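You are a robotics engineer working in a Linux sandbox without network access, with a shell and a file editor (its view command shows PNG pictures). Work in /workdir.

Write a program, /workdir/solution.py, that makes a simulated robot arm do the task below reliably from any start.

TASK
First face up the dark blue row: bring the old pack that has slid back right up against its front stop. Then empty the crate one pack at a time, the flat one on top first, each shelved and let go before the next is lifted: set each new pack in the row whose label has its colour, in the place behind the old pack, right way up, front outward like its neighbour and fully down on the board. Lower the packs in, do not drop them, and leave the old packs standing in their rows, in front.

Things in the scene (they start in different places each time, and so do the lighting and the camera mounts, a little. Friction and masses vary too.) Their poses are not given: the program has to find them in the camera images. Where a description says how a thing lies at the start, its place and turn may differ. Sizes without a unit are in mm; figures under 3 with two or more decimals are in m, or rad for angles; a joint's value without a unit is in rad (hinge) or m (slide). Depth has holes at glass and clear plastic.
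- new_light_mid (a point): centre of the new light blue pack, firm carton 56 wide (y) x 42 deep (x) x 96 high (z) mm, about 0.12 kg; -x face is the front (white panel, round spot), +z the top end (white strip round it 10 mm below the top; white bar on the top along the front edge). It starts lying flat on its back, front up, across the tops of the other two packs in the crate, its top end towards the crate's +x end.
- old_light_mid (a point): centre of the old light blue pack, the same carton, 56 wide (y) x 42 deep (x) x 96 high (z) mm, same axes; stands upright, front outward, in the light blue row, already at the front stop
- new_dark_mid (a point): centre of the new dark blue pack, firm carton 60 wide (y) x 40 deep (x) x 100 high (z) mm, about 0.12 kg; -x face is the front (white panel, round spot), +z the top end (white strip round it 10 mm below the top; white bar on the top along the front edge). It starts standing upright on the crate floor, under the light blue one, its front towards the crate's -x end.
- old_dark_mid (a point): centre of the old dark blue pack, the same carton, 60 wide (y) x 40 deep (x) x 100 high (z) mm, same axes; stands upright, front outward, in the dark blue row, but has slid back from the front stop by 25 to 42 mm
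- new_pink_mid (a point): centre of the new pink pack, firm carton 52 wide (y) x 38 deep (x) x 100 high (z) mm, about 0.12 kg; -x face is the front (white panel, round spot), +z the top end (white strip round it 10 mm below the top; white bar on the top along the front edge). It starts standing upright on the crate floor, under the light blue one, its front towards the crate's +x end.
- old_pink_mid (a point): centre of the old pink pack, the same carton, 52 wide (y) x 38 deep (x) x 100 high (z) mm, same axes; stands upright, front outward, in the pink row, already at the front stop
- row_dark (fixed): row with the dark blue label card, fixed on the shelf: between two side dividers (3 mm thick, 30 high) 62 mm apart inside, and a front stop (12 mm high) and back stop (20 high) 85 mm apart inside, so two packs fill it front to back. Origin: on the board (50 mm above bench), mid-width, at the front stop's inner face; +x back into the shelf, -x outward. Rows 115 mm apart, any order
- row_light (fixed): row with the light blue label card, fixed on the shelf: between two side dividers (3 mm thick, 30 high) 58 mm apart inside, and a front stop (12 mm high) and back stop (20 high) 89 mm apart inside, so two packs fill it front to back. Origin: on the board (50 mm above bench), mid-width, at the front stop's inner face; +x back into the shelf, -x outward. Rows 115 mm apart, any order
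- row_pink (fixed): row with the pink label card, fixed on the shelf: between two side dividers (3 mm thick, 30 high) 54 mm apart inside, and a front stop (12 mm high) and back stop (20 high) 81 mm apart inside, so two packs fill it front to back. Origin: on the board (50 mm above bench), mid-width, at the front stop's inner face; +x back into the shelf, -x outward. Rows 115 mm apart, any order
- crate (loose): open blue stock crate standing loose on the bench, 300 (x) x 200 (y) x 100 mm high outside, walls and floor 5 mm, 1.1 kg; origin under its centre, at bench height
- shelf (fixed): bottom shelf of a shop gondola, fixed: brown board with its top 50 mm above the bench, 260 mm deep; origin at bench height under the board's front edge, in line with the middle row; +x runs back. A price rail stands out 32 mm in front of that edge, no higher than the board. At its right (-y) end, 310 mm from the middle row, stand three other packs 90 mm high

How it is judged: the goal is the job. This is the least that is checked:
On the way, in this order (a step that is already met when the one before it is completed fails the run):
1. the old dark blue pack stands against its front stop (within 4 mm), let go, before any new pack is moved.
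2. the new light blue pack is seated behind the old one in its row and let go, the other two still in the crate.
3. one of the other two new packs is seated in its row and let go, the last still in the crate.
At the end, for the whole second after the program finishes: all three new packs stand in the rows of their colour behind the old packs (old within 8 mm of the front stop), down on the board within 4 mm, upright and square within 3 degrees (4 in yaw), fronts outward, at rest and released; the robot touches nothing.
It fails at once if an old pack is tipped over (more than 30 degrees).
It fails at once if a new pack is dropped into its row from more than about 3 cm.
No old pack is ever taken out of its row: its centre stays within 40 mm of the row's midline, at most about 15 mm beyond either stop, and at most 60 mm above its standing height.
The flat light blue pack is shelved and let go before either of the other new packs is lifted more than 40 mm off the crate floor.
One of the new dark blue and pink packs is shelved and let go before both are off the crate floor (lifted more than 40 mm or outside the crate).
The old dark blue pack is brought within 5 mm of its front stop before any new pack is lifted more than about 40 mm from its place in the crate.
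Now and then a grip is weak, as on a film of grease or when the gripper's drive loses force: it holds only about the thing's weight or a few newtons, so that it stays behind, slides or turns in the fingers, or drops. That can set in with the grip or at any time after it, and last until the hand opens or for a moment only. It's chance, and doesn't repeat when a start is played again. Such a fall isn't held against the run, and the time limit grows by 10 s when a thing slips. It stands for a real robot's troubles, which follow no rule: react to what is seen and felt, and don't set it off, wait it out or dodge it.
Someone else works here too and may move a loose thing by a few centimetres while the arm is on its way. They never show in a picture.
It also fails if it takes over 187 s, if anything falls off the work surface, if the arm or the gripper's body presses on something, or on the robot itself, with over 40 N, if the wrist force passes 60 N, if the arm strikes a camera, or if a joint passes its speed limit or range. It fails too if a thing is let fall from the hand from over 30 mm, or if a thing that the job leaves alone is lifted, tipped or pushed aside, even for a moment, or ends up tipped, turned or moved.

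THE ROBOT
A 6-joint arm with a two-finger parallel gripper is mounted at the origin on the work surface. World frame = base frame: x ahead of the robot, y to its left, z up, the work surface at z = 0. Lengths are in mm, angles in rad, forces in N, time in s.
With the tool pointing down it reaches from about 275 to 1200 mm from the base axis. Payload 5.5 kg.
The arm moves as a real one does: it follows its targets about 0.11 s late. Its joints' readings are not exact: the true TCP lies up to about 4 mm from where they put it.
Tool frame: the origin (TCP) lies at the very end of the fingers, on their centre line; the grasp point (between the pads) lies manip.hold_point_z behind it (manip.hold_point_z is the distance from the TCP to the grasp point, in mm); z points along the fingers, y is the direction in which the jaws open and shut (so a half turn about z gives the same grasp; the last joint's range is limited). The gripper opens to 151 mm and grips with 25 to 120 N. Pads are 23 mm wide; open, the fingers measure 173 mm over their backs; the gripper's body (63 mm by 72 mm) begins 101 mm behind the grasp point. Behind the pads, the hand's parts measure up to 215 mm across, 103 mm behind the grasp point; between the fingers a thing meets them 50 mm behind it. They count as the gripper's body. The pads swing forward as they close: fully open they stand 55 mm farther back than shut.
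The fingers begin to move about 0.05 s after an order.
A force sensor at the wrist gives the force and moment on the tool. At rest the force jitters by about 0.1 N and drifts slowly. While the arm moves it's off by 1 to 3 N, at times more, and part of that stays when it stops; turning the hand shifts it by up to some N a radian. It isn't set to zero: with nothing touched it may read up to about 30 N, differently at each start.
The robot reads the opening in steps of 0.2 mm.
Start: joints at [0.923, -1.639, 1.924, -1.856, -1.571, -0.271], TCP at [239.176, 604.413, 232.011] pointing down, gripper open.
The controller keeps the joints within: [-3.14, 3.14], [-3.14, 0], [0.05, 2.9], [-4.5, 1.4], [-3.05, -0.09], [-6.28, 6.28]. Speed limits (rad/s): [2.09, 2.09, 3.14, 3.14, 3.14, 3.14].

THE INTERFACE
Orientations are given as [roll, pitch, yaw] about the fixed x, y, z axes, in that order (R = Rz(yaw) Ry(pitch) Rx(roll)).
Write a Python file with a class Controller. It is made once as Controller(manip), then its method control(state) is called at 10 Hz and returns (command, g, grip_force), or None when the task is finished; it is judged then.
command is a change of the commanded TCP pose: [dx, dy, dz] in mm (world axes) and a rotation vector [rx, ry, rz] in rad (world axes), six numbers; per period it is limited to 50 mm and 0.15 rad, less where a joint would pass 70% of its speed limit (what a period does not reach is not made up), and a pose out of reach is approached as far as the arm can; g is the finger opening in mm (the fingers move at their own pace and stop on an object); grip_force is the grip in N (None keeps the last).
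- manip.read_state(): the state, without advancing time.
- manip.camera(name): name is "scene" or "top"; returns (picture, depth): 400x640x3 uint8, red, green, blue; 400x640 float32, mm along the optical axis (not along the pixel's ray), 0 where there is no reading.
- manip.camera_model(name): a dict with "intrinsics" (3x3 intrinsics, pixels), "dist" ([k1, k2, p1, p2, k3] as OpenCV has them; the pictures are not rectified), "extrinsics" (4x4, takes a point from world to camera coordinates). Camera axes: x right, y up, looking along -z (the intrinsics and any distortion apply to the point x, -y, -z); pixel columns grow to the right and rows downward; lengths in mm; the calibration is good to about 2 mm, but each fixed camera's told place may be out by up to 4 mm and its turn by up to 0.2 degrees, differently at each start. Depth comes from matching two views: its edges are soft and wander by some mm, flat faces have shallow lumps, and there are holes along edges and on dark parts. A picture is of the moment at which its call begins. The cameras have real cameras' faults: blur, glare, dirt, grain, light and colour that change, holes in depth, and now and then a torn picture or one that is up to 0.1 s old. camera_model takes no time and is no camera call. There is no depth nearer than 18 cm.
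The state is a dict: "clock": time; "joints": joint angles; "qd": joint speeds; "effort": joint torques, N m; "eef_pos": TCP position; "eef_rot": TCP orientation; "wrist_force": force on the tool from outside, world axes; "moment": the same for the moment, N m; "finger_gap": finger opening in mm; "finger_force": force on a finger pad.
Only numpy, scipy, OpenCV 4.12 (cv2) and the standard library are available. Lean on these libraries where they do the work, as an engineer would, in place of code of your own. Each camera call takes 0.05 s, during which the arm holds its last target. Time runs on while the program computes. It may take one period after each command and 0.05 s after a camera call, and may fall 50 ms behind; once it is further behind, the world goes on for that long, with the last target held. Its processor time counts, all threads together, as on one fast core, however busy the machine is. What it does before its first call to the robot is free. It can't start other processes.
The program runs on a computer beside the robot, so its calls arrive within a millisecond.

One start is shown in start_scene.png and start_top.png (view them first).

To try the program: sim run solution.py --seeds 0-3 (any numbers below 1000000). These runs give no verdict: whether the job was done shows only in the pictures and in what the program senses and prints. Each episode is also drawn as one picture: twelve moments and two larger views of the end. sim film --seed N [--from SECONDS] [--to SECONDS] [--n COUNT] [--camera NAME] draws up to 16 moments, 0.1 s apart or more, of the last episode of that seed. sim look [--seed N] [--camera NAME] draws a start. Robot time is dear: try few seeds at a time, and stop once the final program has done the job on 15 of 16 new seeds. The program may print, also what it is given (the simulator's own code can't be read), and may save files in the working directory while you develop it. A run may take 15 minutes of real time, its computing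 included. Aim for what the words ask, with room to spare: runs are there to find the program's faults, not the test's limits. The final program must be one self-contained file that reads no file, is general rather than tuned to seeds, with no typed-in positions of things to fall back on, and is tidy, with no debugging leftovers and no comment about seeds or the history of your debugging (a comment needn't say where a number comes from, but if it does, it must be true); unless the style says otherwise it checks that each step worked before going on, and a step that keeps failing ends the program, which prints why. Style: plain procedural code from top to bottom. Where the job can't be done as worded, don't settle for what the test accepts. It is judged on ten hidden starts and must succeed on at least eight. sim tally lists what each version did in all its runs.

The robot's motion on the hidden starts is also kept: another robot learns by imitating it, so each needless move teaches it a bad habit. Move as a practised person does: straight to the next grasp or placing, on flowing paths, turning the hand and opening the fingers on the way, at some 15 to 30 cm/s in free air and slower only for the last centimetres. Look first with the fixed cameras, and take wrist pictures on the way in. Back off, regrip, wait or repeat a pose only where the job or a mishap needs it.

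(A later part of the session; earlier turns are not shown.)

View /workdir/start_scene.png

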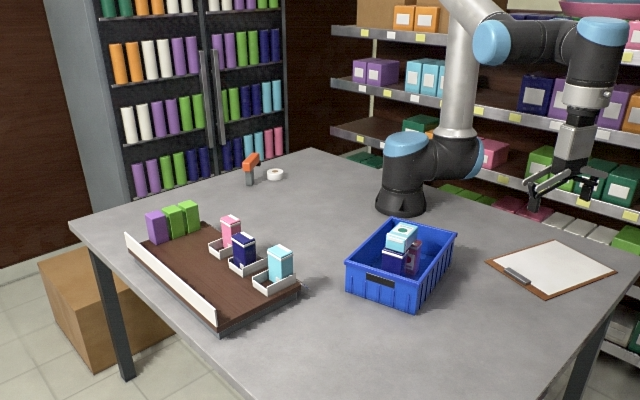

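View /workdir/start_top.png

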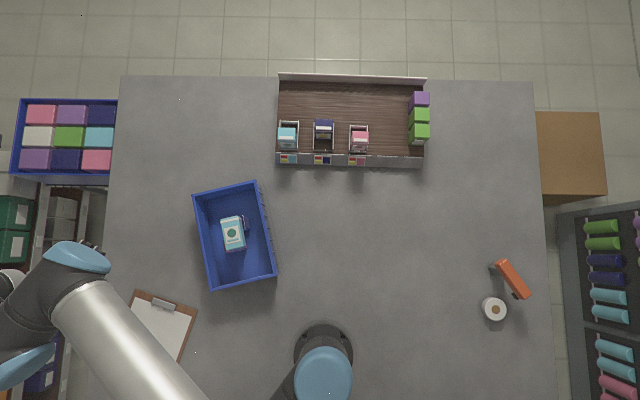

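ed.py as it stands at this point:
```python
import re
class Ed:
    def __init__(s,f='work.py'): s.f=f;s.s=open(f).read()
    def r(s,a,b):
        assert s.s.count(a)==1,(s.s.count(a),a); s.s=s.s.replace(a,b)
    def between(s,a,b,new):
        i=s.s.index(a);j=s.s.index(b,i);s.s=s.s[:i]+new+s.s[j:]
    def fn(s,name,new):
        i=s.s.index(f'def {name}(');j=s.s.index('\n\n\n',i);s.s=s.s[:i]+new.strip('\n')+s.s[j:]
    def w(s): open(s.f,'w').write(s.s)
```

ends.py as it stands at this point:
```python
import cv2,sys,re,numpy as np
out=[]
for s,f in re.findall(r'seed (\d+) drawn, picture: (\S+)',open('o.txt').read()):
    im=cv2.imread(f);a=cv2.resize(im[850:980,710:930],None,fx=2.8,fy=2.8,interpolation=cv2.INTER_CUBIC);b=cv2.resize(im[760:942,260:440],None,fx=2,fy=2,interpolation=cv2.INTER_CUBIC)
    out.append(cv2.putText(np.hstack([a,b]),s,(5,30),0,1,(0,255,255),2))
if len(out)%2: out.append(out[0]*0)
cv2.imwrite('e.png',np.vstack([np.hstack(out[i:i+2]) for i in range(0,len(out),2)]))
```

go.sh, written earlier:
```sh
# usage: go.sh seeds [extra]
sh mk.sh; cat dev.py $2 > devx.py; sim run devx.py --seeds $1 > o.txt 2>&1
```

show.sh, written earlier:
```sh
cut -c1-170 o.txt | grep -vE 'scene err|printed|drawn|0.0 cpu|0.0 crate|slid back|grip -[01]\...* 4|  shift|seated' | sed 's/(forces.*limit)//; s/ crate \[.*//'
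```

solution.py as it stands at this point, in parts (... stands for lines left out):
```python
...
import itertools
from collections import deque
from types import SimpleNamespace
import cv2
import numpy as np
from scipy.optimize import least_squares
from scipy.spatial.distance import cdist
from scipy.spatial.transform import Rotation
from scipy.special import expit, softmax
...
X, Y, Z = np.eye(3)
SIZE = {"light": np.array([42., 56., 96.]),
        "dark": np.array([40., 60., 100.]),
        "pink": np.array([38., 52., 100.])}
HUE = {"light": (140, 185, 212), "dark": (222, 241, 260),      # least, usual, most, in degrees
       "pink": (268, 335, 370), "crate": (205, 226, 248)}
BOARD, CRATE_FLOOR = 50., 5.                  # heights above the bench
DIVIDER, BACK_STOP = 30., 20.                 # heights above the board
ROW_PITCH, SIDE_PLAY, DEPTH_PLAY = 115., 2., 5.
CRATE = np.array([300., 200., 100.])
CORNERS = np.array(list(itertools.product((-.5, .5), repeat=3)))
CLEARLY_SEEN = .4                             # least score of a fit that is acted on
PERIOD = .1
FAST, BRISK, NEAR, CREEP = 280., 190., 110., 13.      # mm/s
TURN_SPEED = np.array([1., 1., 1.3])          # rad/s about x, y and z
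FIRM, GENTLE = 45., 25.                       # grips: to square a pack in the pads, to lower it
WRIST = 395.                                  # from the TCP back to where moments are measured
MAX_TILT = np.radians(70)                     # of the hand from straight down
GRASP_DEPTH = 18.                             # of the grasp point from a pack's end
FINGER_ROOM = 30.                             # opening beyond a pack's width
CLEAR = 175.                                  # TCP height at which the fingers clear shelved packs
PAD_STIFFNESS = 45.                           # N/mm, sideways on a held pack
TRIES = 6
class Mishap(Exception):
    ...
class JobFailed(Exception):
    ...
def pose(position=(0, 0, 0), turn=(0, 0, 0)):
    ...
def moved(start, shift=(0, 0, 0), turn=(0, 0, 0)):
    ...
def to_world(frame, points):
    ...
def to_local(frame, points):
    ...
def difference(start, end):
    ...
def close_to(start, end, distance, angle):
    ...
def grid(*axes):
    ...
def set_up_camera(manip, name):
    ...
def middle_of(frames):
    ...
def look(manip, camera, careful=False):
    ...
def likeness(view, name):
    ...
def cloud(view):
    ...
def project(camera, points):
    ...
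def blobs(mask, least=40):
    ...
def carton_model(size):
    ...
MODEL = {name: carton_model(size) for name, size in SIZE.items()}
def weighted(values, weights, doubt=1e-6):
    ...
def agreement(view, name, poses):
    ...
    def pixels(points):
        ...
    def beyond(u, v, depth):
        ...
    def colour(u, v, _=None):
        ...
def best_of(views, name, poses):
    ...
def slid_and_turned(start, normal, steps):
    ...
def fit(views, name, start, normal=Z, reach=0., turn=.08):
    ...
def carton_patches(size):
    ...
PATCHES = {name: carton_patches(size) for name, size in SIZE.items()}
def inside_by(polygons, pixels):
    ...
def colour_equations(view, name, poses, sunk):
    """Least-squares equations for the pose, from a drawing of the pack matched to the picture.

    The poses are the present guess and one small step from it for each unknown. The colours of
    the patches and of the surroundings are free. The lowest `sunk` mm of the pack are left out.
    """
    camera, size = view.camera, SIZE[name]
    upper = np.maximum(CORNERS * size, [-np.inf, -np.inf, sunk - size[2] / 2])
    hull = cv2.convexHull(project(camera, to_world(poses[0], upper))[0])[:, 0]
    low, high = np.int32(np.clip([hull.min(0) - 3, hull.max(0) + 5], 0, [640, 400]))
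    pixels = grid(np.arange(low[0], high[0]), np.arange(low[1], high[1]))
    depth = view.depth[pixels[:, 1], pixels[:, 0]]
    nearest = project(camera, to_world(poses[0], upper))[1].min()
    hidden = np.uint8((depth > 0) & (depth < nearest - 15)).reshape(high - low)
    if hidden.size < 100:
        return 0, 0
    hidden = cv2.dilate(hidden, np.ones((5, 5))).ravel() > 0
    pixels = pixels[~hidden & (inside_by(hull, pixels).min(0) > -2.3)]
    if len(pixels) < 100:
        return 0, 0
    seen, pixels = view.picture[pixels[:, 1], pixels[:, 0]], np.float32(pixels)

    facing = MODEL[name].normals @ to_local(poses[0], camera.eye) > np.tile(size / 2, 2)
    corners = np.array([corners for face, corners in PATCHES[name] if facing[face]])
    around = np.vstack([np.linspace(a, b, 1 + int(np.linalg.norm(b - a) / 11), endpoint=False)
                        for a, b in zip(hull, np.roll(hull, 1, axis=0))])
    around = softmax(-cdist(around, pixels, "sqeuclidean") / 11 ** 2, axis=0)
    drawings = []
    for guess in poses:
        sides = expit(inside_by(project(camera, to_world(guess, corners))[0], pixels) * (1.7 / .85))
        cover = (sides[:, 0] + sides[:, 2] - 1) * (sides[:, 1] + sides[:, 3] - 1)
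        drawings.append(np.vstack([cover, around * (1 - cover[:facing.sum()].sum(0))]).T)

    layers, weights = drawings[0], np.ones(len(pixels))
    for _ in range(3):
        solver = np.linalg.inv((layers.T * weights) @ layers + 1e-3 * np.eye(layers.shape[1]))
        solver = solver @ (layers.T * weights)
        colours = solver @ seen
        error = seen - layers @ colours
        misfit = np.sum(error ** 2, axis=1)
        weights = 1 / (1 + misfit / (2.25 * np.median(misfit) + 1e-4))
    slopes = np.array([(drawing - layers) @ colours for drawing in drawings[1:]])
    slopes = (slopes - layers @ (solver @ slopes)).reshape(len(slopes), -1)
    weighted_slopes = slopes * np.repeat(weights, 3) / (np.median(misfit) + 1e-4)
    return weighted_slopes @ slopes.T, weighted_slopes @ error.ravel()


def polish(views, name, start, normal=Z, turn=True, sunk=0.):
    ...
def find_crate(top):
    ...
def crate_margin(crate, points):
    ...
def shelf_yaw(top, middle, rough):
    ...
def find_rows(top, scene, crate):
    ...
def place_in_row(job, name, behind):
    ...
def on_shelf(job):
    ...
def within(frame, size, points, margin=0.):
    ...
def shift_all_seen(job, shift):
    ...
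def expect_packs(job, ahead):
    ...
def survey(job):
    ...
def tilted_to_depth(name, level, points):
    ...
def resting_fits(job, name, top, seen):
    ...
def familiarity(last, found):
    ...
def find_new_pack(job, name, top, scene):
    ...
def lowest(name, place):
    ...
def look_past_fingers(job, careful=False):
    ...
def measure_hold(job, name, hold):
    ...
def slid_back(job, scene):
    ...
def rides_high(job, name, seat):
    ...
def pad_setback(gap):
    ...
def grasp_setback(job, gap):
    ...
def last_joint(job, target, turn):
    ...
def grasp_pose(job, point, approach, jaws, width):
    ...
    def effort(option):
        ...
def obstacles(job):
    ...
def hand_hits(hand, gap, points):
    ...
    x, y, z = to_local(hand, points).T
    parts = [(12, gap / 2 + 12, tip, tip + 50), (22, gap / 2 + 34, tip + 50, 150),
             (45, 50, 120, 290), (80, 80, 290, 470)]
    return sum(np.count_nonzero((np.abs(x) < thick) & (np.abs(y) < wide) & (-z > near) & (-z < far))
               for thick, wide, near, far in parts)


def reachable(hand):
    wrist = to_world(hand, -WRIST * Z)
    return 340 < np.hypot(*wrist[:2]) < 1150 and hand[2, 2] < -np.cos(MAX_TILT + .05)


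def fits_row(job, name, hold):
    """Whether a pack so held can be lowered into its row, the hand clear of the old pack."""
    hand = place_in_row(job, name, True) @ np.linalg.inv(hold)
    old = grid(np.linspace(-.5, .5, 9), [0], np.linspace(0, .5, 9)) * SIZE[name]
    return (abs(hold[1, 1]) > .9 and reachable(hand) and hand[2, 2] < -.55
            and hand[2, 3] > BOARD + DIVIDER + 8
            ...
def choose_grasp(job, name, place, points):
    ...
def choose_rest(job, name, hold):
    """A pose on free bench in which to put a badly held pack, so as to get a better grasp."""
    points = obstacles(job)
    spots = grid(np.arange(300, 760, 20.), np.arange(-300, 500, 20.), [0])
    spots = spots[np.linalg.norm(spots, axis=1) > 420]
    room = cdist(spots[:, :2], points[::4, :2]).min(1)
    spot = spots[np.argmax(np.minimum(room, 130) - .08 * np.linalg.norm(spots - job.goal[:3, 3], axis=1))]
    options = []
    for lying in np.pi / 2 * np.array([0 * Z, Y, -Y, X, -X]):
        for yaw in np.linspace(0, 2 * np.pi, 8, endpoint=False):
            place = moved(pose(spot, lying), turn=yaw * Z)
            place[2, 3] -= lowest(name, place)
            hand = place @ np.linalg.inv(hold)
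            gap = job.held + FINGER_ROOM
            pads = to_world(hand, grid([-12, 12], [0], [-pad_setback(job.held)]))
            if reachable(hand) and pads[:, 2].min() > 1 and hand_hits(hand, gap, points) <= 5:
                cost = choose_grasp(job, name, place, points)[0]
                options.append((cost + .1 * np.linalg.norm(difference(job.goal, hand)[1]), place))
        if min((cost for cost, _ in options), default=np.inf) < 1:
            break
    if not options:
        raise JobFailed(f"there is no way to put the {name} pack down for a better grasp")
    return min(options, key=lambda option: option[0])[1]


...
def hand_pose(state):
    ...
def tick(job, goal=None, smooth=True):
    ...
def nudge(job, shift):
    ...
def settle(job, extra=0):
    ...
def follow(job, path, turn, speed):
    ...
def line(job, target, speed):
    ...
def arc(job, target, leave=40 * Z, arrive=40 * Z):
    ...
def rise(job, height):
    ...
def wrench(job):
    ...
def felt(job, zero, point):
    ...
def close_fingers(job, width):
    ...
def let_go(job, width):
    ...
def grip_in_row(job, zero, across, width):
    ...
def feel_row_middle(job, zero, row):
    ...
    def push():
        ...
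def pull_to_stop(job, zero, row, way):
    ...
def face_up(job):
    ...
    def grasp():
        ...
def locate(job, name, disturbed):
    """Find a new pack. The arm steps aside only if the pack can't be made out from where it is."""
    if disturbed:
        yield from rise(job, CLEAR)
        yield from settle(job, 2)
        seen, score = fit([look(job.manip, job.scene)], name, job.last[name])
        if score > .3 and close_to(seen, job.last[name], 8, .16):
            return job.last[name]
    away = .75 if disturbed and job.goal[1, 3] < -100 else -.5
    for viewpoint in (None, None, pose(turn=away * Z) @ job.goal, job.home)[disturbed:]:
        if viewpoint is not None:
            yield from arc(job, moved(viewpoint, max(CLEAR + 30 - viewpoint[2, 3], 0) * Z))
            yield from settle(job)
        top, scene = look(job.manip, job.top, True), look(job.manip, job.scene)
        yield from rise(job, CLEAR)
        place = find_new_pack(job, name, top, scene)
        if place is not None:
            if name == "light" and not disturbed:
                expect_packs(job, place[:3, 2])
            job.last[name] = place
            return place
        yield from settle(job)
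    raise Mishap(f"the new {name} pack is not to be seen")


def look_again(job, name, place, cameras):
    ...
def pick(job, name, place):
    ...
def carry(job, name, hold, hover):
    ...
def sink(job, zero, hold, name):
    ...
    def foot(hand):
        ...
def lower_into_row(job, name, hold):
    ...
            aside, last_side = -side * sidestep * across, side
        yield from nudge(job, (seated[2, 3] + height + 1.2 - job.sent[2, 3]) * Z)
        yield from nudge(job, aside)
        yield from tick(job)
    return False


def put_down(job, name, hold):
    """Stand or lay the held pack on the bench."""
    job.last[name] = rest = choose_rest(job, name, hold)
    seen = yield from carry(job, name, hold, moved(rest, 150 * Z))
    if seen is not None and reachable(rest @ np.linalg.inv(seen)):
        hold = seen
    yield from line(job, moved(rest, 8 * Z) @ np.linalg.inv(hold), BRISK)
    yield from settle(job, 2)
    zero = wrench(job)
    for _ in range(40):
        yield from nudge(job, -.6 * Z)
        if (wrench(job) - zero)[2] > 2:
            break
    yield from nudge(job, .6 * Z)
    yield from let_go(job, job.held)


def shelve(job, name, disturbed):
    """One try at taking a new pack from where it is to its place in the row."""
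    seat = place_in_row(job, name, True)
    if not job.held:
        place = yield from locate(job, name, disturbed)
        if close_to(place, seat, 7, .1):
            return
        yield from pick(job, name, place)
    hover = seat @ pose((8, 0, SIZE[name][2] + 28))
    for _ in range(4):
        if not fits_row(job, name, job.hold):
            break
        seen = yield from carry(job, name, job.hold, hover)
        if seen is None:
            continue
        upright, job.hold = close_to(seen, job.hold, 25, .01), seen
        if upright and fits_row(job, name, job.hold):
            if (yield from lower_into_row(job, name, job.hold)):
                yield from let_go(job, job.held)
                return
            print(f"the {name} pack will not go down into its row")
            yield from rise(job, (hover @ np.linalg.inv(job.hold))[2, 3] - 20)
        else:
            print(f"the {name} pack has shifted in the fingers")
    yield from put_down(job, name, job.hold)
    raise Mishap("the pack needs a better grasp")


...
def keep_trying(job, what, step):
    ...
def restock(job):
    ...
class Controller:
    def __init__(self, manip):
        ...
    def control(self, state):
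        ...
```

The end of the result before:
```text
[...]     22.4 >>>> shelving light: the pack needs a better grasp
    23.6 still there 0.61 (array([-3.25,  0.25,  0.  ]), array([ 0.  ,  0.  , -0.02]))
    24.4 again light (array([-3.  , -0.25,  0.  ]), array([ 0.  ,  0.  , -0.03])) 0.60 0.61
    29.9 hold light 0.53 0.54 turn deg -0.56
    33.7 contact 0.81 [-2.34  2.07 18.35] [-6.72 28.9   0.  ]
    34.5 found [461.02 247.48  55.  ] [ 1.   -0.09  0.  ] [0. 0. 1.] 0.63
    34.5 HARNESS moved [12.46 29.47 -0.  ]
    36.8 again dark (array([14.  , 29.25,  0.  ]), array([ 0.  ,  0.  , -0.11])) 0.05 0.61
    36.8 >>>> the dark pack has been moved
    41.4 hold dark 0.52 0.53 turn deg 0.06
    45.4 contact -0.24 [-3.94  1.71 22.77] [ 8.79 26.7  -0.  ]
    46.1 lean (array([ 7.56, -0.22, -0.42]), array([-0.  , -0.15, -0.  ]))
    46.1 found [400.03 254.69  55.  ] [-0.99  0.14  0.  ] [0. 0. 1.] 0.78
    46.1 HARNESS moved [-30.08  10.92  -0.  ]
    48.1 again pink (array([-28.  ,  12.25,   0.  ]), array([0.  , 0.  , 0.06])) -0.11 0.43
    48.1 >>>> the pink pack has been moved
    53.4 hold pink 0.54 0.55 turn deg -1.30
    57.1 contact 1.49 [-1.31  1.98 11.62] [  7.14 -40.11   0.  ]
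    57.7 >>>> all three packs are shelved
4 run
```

```bash
cd /workdir; python3 - <<'E'
from ed import *
e=Ed()
e.fn('hand_hits','''
def wrist_of(hand):
    """The wrist's centre, the middle of its first joint's housing, and that joint's axis."""
    centre = to_world(hand, -WRIST * Z)
    heading = np.arctan2(centre[1], centre[0]) - np.arcsin(min(174 / np.hypot(*centre[:2]), 1))
    axis = np.array([-np.sin(heading), np.cos(heading), 0])
    link = np.cross(hand[:3, 2], axis)
    return centre, centre - 120 * link / np.linalg.norm(link) - 80 * axis, axis


def hand_hits(hand, gap, points):
    """The number of points inside the pads, the finger links, the gripper's body and the wrist."""
    tip = pad_setback(gap)
    x, y, z = to_local(hand, points).T
    parts = [(12, gap / 2 + 12, tip, tip + 50), (22, gap / 2 + 34, tip + 50, 150),
             (45, 50, 120, 290), (80, 80, 290, 470)]
    inside = [(np.abs(x) < thick) & (np.abs(y) < wide) & (-z > near) & (-z < far)
              for thick, wide, near, far in parts]
    _, housing, axis = wrist_of(hand)
    along = (points - housing) @ axis
    inside.append((np.abs(along) < 150) & (np.sum((points - housing) ** 2, 1) - along ** 2 < 75 ** 2))
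    return np.count_nonzero(np.any(inside, axis=0))
''')
e.fn('reachable','''
def reachable(hand):
    centre, housing, axis = wrist_of(hand)
    return (340 < np.hypot(*centre[:2]) < 1150 and housing[2] > 130
            and abs(hand[:3, 2] @ axis) < .85 and hand[2, 2] < -np.cos(MAX_TILT + .05))
''')
e.between("    job.last[name] = rest = choose_rest","    yield from settle(job, 2)\n    zero",'''    for _ in range(3):
        job.last[name] = rest = choose_rest(job, name, job.hold)
        note('rest', rest[:3, 3], rest[:3, 0], rest[:3, 2])
        seen = yield from carry(job, name, moved(rest, 150 * Z))
        if seen is None:
            break
        as_planned, job.hold = close_to(seen, job.hold, 25, .15), seen
        if as_planned:
            break
    else:
        raise Mishap("the pack keeps turning in the fingers")
    yield from line(job, moved(rest, 8 * Z) @ np.linalg.inv(job.hold), BRISK)
''')
e.r("def put_down(job, name, hold)","def put_down(job, name)")
e.r("put_down(job, name, job.hold)","put_down(job, name)")
e.r("carry(job, name, job.hold, hover)","carry(job, name, hover)")
e.fn('carry','''
def carry(job, name, hover):
    """Bring the held pack to a pose in the air; returns the hold as seen there, or None."""
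    yield from arc(job, hover @ np.linalg.inv(job.hold), leave=80 * Z, arrive=30 * Z)
    job.grip = GENTLE
    yield from settle(job, 1)
    return measure_hold(job, name, job.hold)
''')
e.r("np.arange(-300, 500, 20.)","np.arange(-300, 420, 20.)")
e.w()
E
cat > drop.py <<'E'

_D = Controller
_cf = close_fingers
def close_fingers(job, width):
    yield from _cf(job, width)
    DBG.k += 1
    if DBG.k > 1 and len(job.shelved) in DBG.victims:
        DBG.victims.remove(len(job.shelved)); DBG.at = job.state['clock'] + DBG.rng.uniform(0, 3.8); note('HARNESS', DBG.at)
class Controller(_D):
    def __init__(s, m):
        super().__init__(m); DBG.rng = np.random.default_rng(int(s.id)); DBG.victims = [0, int(DBG.rng.choice([1, 2]))]; DBG.at = 1e9; DBG.k = 0
    def control(s, st):
        c = super().control(st)
        if c is not None and DBG.at < st['clock'] <= DBG.at + .2 and s.job.held:
            return c[0], s.job.held + 3, c[2]
        return c
E
rm data/i* data/r*; sh go.sh 21-26 drop.py; sh show.sh | grep -vE 'again|touch|pull|cpu'; python3 ends.py
```

View /workdir/e.png

```text
seed 21: ran (75.27 s, 0.37 s of it while the program computed)
  peaks : {'wrist_N': 23.86, 'joint_speed': 0.5}
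    0.0 id 327833
    8.4 find light [0.88 0.6  0.52] [0.89 0.78 0.68 0.78] [1.41 1.21 0.92 1.01]
    8.4 found [335.4  342.27 126.  ] [ 0.  0. -1.] [0.99 0.11 0.  ] 0.89
    11.9 HARNESS 11.94
    14.6 hold light 0.51 0.51 turn deg -0.77
    14.6 >>>> the light pack has shifted in the fingers
    14.6 rest [460. 100.  48.] [ 0.71 -0.71  0.  ] [0. 0. 1.]
    16.4 hold light 0.48 0.49 turn deg 0.22
    19.8 >>>> shelving light: the pack needs a better grasp
    21.0 still there 0.55 (array([ 0.5 , -0.25,  0.  ]), array([ 0.  ,  0.  , -0.02]))
    25.5 hold light 0.40 0.41 turn deg -0.15
    29.5 contact -0.27 [-4.49  0.96 21.62] [ 3.55  4.87 -0.  ]
    30.2 find dark [0.21 0.25 0.68] [0.68 0.46 0.46 0.43] [1.1  0.56 0.52 0.67]
    30.2 found [361.39 345.16  55.  ] [1.   0.07 0.  ] [0. 0. 1.] 0.68
    33.6 HARNESS 36.52
    36.8 hold dark -0.20 -0.13 turn deg -119.51
    37.1 >>>> shelving dark: the pack has slipped out of the fingers
    37.6 still there -0.11 (array([-0.5 , -1.75,  0.  ]), array([0.  , 0.  , 0.22]))
    40.4 find dark [0.76 0.52 0.33] [0.76 0.56 0.45 0.6 ] [1.05 0.78 0.62 0.86]
    40.4 found [783.3  -54.62  70.  ] [-0.  0. -1.] [-0.82  0.57  0.  ] 0.76
    44.7 rest [440. -40.  50.] [0. 1. 0.] [0. 0. 1.]
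    46.9 hold dark 0.48 0.49 turn deg -0.41
    50.5 >>>> shelving dark: the pack needs a better grasp
    51.6 still there 0.56 (array([2.75, 3.  , 0.  ]), array([0.  , 0.  , 0.09]))
    57.1 hold dark 0.39 0.39 turn deg -0.05
    61.1 contact -1.10 [-1.8   1.86 11.67] [ -1.83 -36.05   0.  ]
    61.8 find pink [-0.07  0.19  0.75] [0.75 0.66 0.66 0.64] [1.25 0.9  0.86 0.99]
    61.8 found [301.07 334.21  55.  ] [-1.   -0.04  0.  ] [0. 0. 1.] 0.75
    69.1 hold pink 0.44 0.44 turn deg 0.84
    73.0 contact -1.04 [-4.92  1.14 14.13] [ 15.27 -39.41   0.  ]
    73.6 >>>> all three packs are shelved
seed 22: stopped at 34.74 s: the force at the wrist passed 60 N (34.74 s, 0.39 s of it while the program computed)
  peaks : {'wrist_N': 60.43, 'joint_speed': 0.42}
    0.0 id 301773
    8.7 find light [0.9  0.63 0.55] [0.9  0.77 0.68 0.79] [1.45 1.22 0.95 1.05]
    8.7 found [481.32 321.87 126.  ] [ 0.  0. -1.] [0.97 0.24 0.  ] 0.90
    11.7 HARNESS 14.25
    14.1 hold light 0.47 0.47 turn deg 0.17
    14.7 >>>> shelving light: the pack has slipped out of the fingers
    15.3 still there -0.21 (array([15.75,  9.5 ,  0.  ]), array([ 0.  , -0.  , -0.07]))
    15.3 find light [0.09 0.03 0.12] [0.09 0.1  0.06 0.06 0.04 0.05 0.05 0.05 0.14 0.09 0.09 0.1 ] [0.14 0.15 0.12 0.1  0.07 0.08 0.06 0.06 0.14 0.13 0.12 0.07]
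    15.3 lean (array([-18.49,   4.71,  92.45]), array([ 0.28,  1.1 , -0.  ]))
    17.7 find light [0.54 0.45 0.68] [0.68 0.61 0.6  0.59] [0.71 0.65 0.64 0.62]
    17.7 lean (array([-12.98,  -2.01,  -0.02]), array([-0.04,  0.27,  0.  ]))
    17.7 found [623.24  86.99  70.47] [1.   0.02 0.  ] [0. 0. 1.] 0.68
    22.6 hold light 0.08 0.41 turn deg 67.21
    22.6 >>>> the light pack has shifted in the fingers
    22.6 rest [480.  40.  48.] [0.71 0.71 0.  ] [0. 0. 1.]
    24.6 hold light 0.07 0.07 turn deg 0.00
    27.3 >>>> shelving light: the pack needs a better grasp
    28.4 still there 0.51 (array([-3.75,  0.  ,  0.  ]), array([0.  , 0.  , 0.09]))
    33.6 hold light 0.46 0.46 turn deg 0.07
seed 23: ran (54.97 s, 0.22 s of it while the program computed)
  peaks : {'wrist_N': 16.7, 'joint_speed': 0.55}
    0.0 id 318969
    10.5 HARNESS 14.14
    12.9 find light [0.91 0.62 0.45] [0.91 0.8  0.7  0.81] [1.45 1.2  0.91 1.  ]
    12.9 found [422.17 386.53 126.  ] [ 0.  0. -1.] [0.99 0.13 0.  ] 0.91
    19.3 hold light 0.54 0.54 turn deg 1.32
    23.5 contact -1.64 [-0.46  0.79  3.86] [ 42.78 -35.17   0.  ]
    24.2 find dark [0.23 0.2  0.68] [0.68 0.47 0.46 0.44] [1.2  0.67 0.63 0.77]
    24.2 found [449.62 395.95  55.  ] [1.   0.03 0.  ] [0. 0. 1.] 0.68
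    31.0 hold dark 0.60 0.60 turn deg -0.39
    34.7 contact 1.76 [-2.98  1.93 15.95] [ 5.87 31.43 -0.  ]
    35.5 find pink [-0.05  0.21  0.71] [0.71 0.6  0.6  0.59] [1.27 0.92 0.88 1.04]
    35.5 lean (array([-9.98, -1.98, -1.11]), array([-0.04,  0.2 ,  0.  ]))
    35.5 found [388.97 384.19  55.  ] [-0.99 -0.1   0.  ] [0. 0. 1.] 0.71
    39.4 HARNESS 39.81
    40.2 >>>> shelving pink: the pack has slipped out of the fingers
    40.7 still there 0.74 (array([ -8.25, -17.  ,   0.  ]), array([0.  , 0.  , 0.12]))
    40.7 find pink [0.1  0.03] [0.1  0.09 0.1  0.1  0.03 0.03 0.03 0.03] [ 0.03  0.02  0.03  0.03 -0.02 -0.02 -0.   -0.02]
    42.7 find pink [0.   0.38 0.66] [0.66 0.56 0.56 0.54] [1.25 0.9  0.86 1.  ]
    42.7 lean (array([-5.97, -6.97,  0.07]), array([-0.14,  0.12, -0.  ]))
    42.7 found [383.84 369.18  55.  ] [-0.98 -0.21  0.  ] [0. 0. 1.] 0.66
    49.0 hold pink 0.52 0.53 turn deg -0.89
    52.7 contact 1.68 [-1.57  2.21 13.3 ] [  0.53 -41.36   0.  ]
    53.3 >>>> all three packs are shelved
seed 24: ran (18.09 s, 0.14 s of it while the program computed)
  peaks : {'wrist_N': 9.69, 'joint_speed': 0.3}
    0.0 id 318889
    8.4 find light [0.88 0.58 0.51] [0.88 0.8  0.72 0.77] [1.43 1.23 0.98 1.03]
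    8.4 found [358.58 382.12 126.  ] [ 0. -0. -1.] [ 0.98 -0.19  0.  ] 0.88
    11.7 HARNESS 13.38
    13.8 >>>> shelving light: the pack has slipped out of the fingers
    14.3 still there -0.28 (array([ 4.5 , -9.75,  0.  ]), array([-0. , -0. ,  0.3]))
    14.3 find light [0.04 0.1  0.18] [0.1  0.11 0.11 0.12 0.18 0.09 0.09 0.07] [0.22 0.23 0.23 0.23 0.24 0.18 0.17 0.11]
    16.2 find light [0.54 0.82] [0.82 0.72 0.72 0.81] [1.11 0.97 0.95 1.05]
    16.2 found [511.61 -25.82  28.  ] [-0.16  0.99  0.  ] [0.99 0.16 0.  ] 0.82
    16.2 >>>> stopped: the hand cannot get at the light pack
seed 25: stopped at 37.35 s: the force at the wrist passed 60 N (37.35 s, 0.23 s of it while the program computed)
  peaks : {'wrist_N': 60.5, 'joint_speed': 0.57}
    0.0 id 304077
    8.8 find light [0.86 0.6  0.5 ] [0.86 0.75 0.66 0.75] [1.42 1.22 0.94 1.03]
    8.8 found [376.21 330.31 126.  ] [ 0.  0. -1.] [0.98 0.19 0.  ] 0.86
    11.9 HARNESS 14.88
    14.7 hold light 0.57 0.58 turn deg 1.74
    15.3 >>>> shelving light: the pack has slipped out of the fingers
    16.0 still there -0.28 (array([2.5, 0.5, 0. ]), array([ 0.  ,  0.  , -0.07]))
    16.0 find light [0.09 0.11 0.18] [0.09 0.12 0.04 0.03 0.11 0.07 0.07 0.11 0.18 0.13 0.13 0.07] [0.11 0.16 0.06 0.04 0.23 0.19 0.18 0.23 0.16 0.12 0.13 0.06]
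    18.5 find light [0.72 0.42] [0.72 0.63 0.63 0.76] [0.95 0.83 0.84 1.  ]
    18.5 found [ 265.91 -173.18   21.  ] [ 0. -0.  1.] [-0.96  0.27  0.  ] 0.76
    23.4 rest [ 300. -300.   21.] [0. 0. 1.] [-0.71 -0.71  0.  ]
    24.7 hold light 0.53 0.54 turn deg -1.96
    28.4 >>>> shelving light: the pack needs a better grasp
    29.9 still there 0.32 (array([3.75, 6.25, 0.  ]), array([0.  , 0.  , 0.09]))
    36.4 hold light 0.57 0.57 turn deg 0.75
seed 26: ran (68.1 s, 0.2 s of it while the program computed)
  peaks : {'wrist_N': 17.19, 'joint_speed': 0.37}
    0.0 id 334297
    8.9 find light [0.9  0.61 0.49] [0.9  0.76 0.66 0.79] [1.42 1.17 0.92 1.05]
    8.9 found [464.52 416.98 126.  ] [ 0.  0. -1.] [1.   0.03 0.  ] 0.90
    12.9 HARNESS 13.15
    13.7 >>>> shelving light: the pack has slipped out of the fingers
    14.2 still there 0.60 (array([-4.25, -1.  ,  0.  ]), array([-0.  ,  0.  ,  0.04]))
    18.8 hold light 0.45 0.45 turn deg 0.16
    22.6 contact 0.55 [-5.53  1.71 15.13] [ 27.85 -21.03   0.  ]
    23.4 find pink [-0.04  0.16  0.7 ] [0.7  0.58 0.58 0.56] [1.14 0.76 0.72 0.85]
    23.4 found [501.36 413.2   55.  ] [-1.   -0.02  0.  ] [0. 0. 1.] 0.70
    26.6 HARNESS 29.98
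    30.2 hold pink -0.02 0.06 turn deg 103.77
    30.6 >>>> shelving pink: the pack has slipped out of the fingers
    31.1 still there -0.24 (array([10.  ,  5.75,  0.  ]), array([ 0.  ,  0.  , -0.13]))
    33.8 find pink [0.92 0.7  0.35] [0.92 0.85 0.75 0.83] [1.25 1.16 1.03 1.1 ]
    33.8 found [710.45 -80.48  69.  ] [-0.  0. -1.] [-0.13  0.99  0.  ] 0.92
    38.0 rest [720. 180.  19.] [ 0.  0. -1.] [0. 1. 0.]
    39.5 hold pink 0.41 0.42 turn deg 0.56
    42.0 >>>> shelving pink: the pack needs a better grasp
    43.5 still there 0.61 (array([-5.  , -4.75,  0.  ]), array([ 0.,  0., -0.]))
    50.0 hold pink 0.46 0.47 turn deg -1.53
    53.9 contact -0.12 [-2.74  1.89 14.66] [-12.52  42.35   0.  ]
    54.6 find dark [0.19 0.26 0.68] [0.68 0.46 0.45 0.44] [1.23 0.69 0.68 0.84]
    54.6 found [437.01 419.06  55.  ] [1.   0.03 0.  ] [0. 0. 1.] 0.68
    62.1 hold dark 0.45 0.45 turn deg 0.66
    65.8 contact 1.41 [-2.05  0.75 11.6 ] [24.7  23.97 -0.  ]
    66.4 >>>> all three packs are shelved
6 run
```

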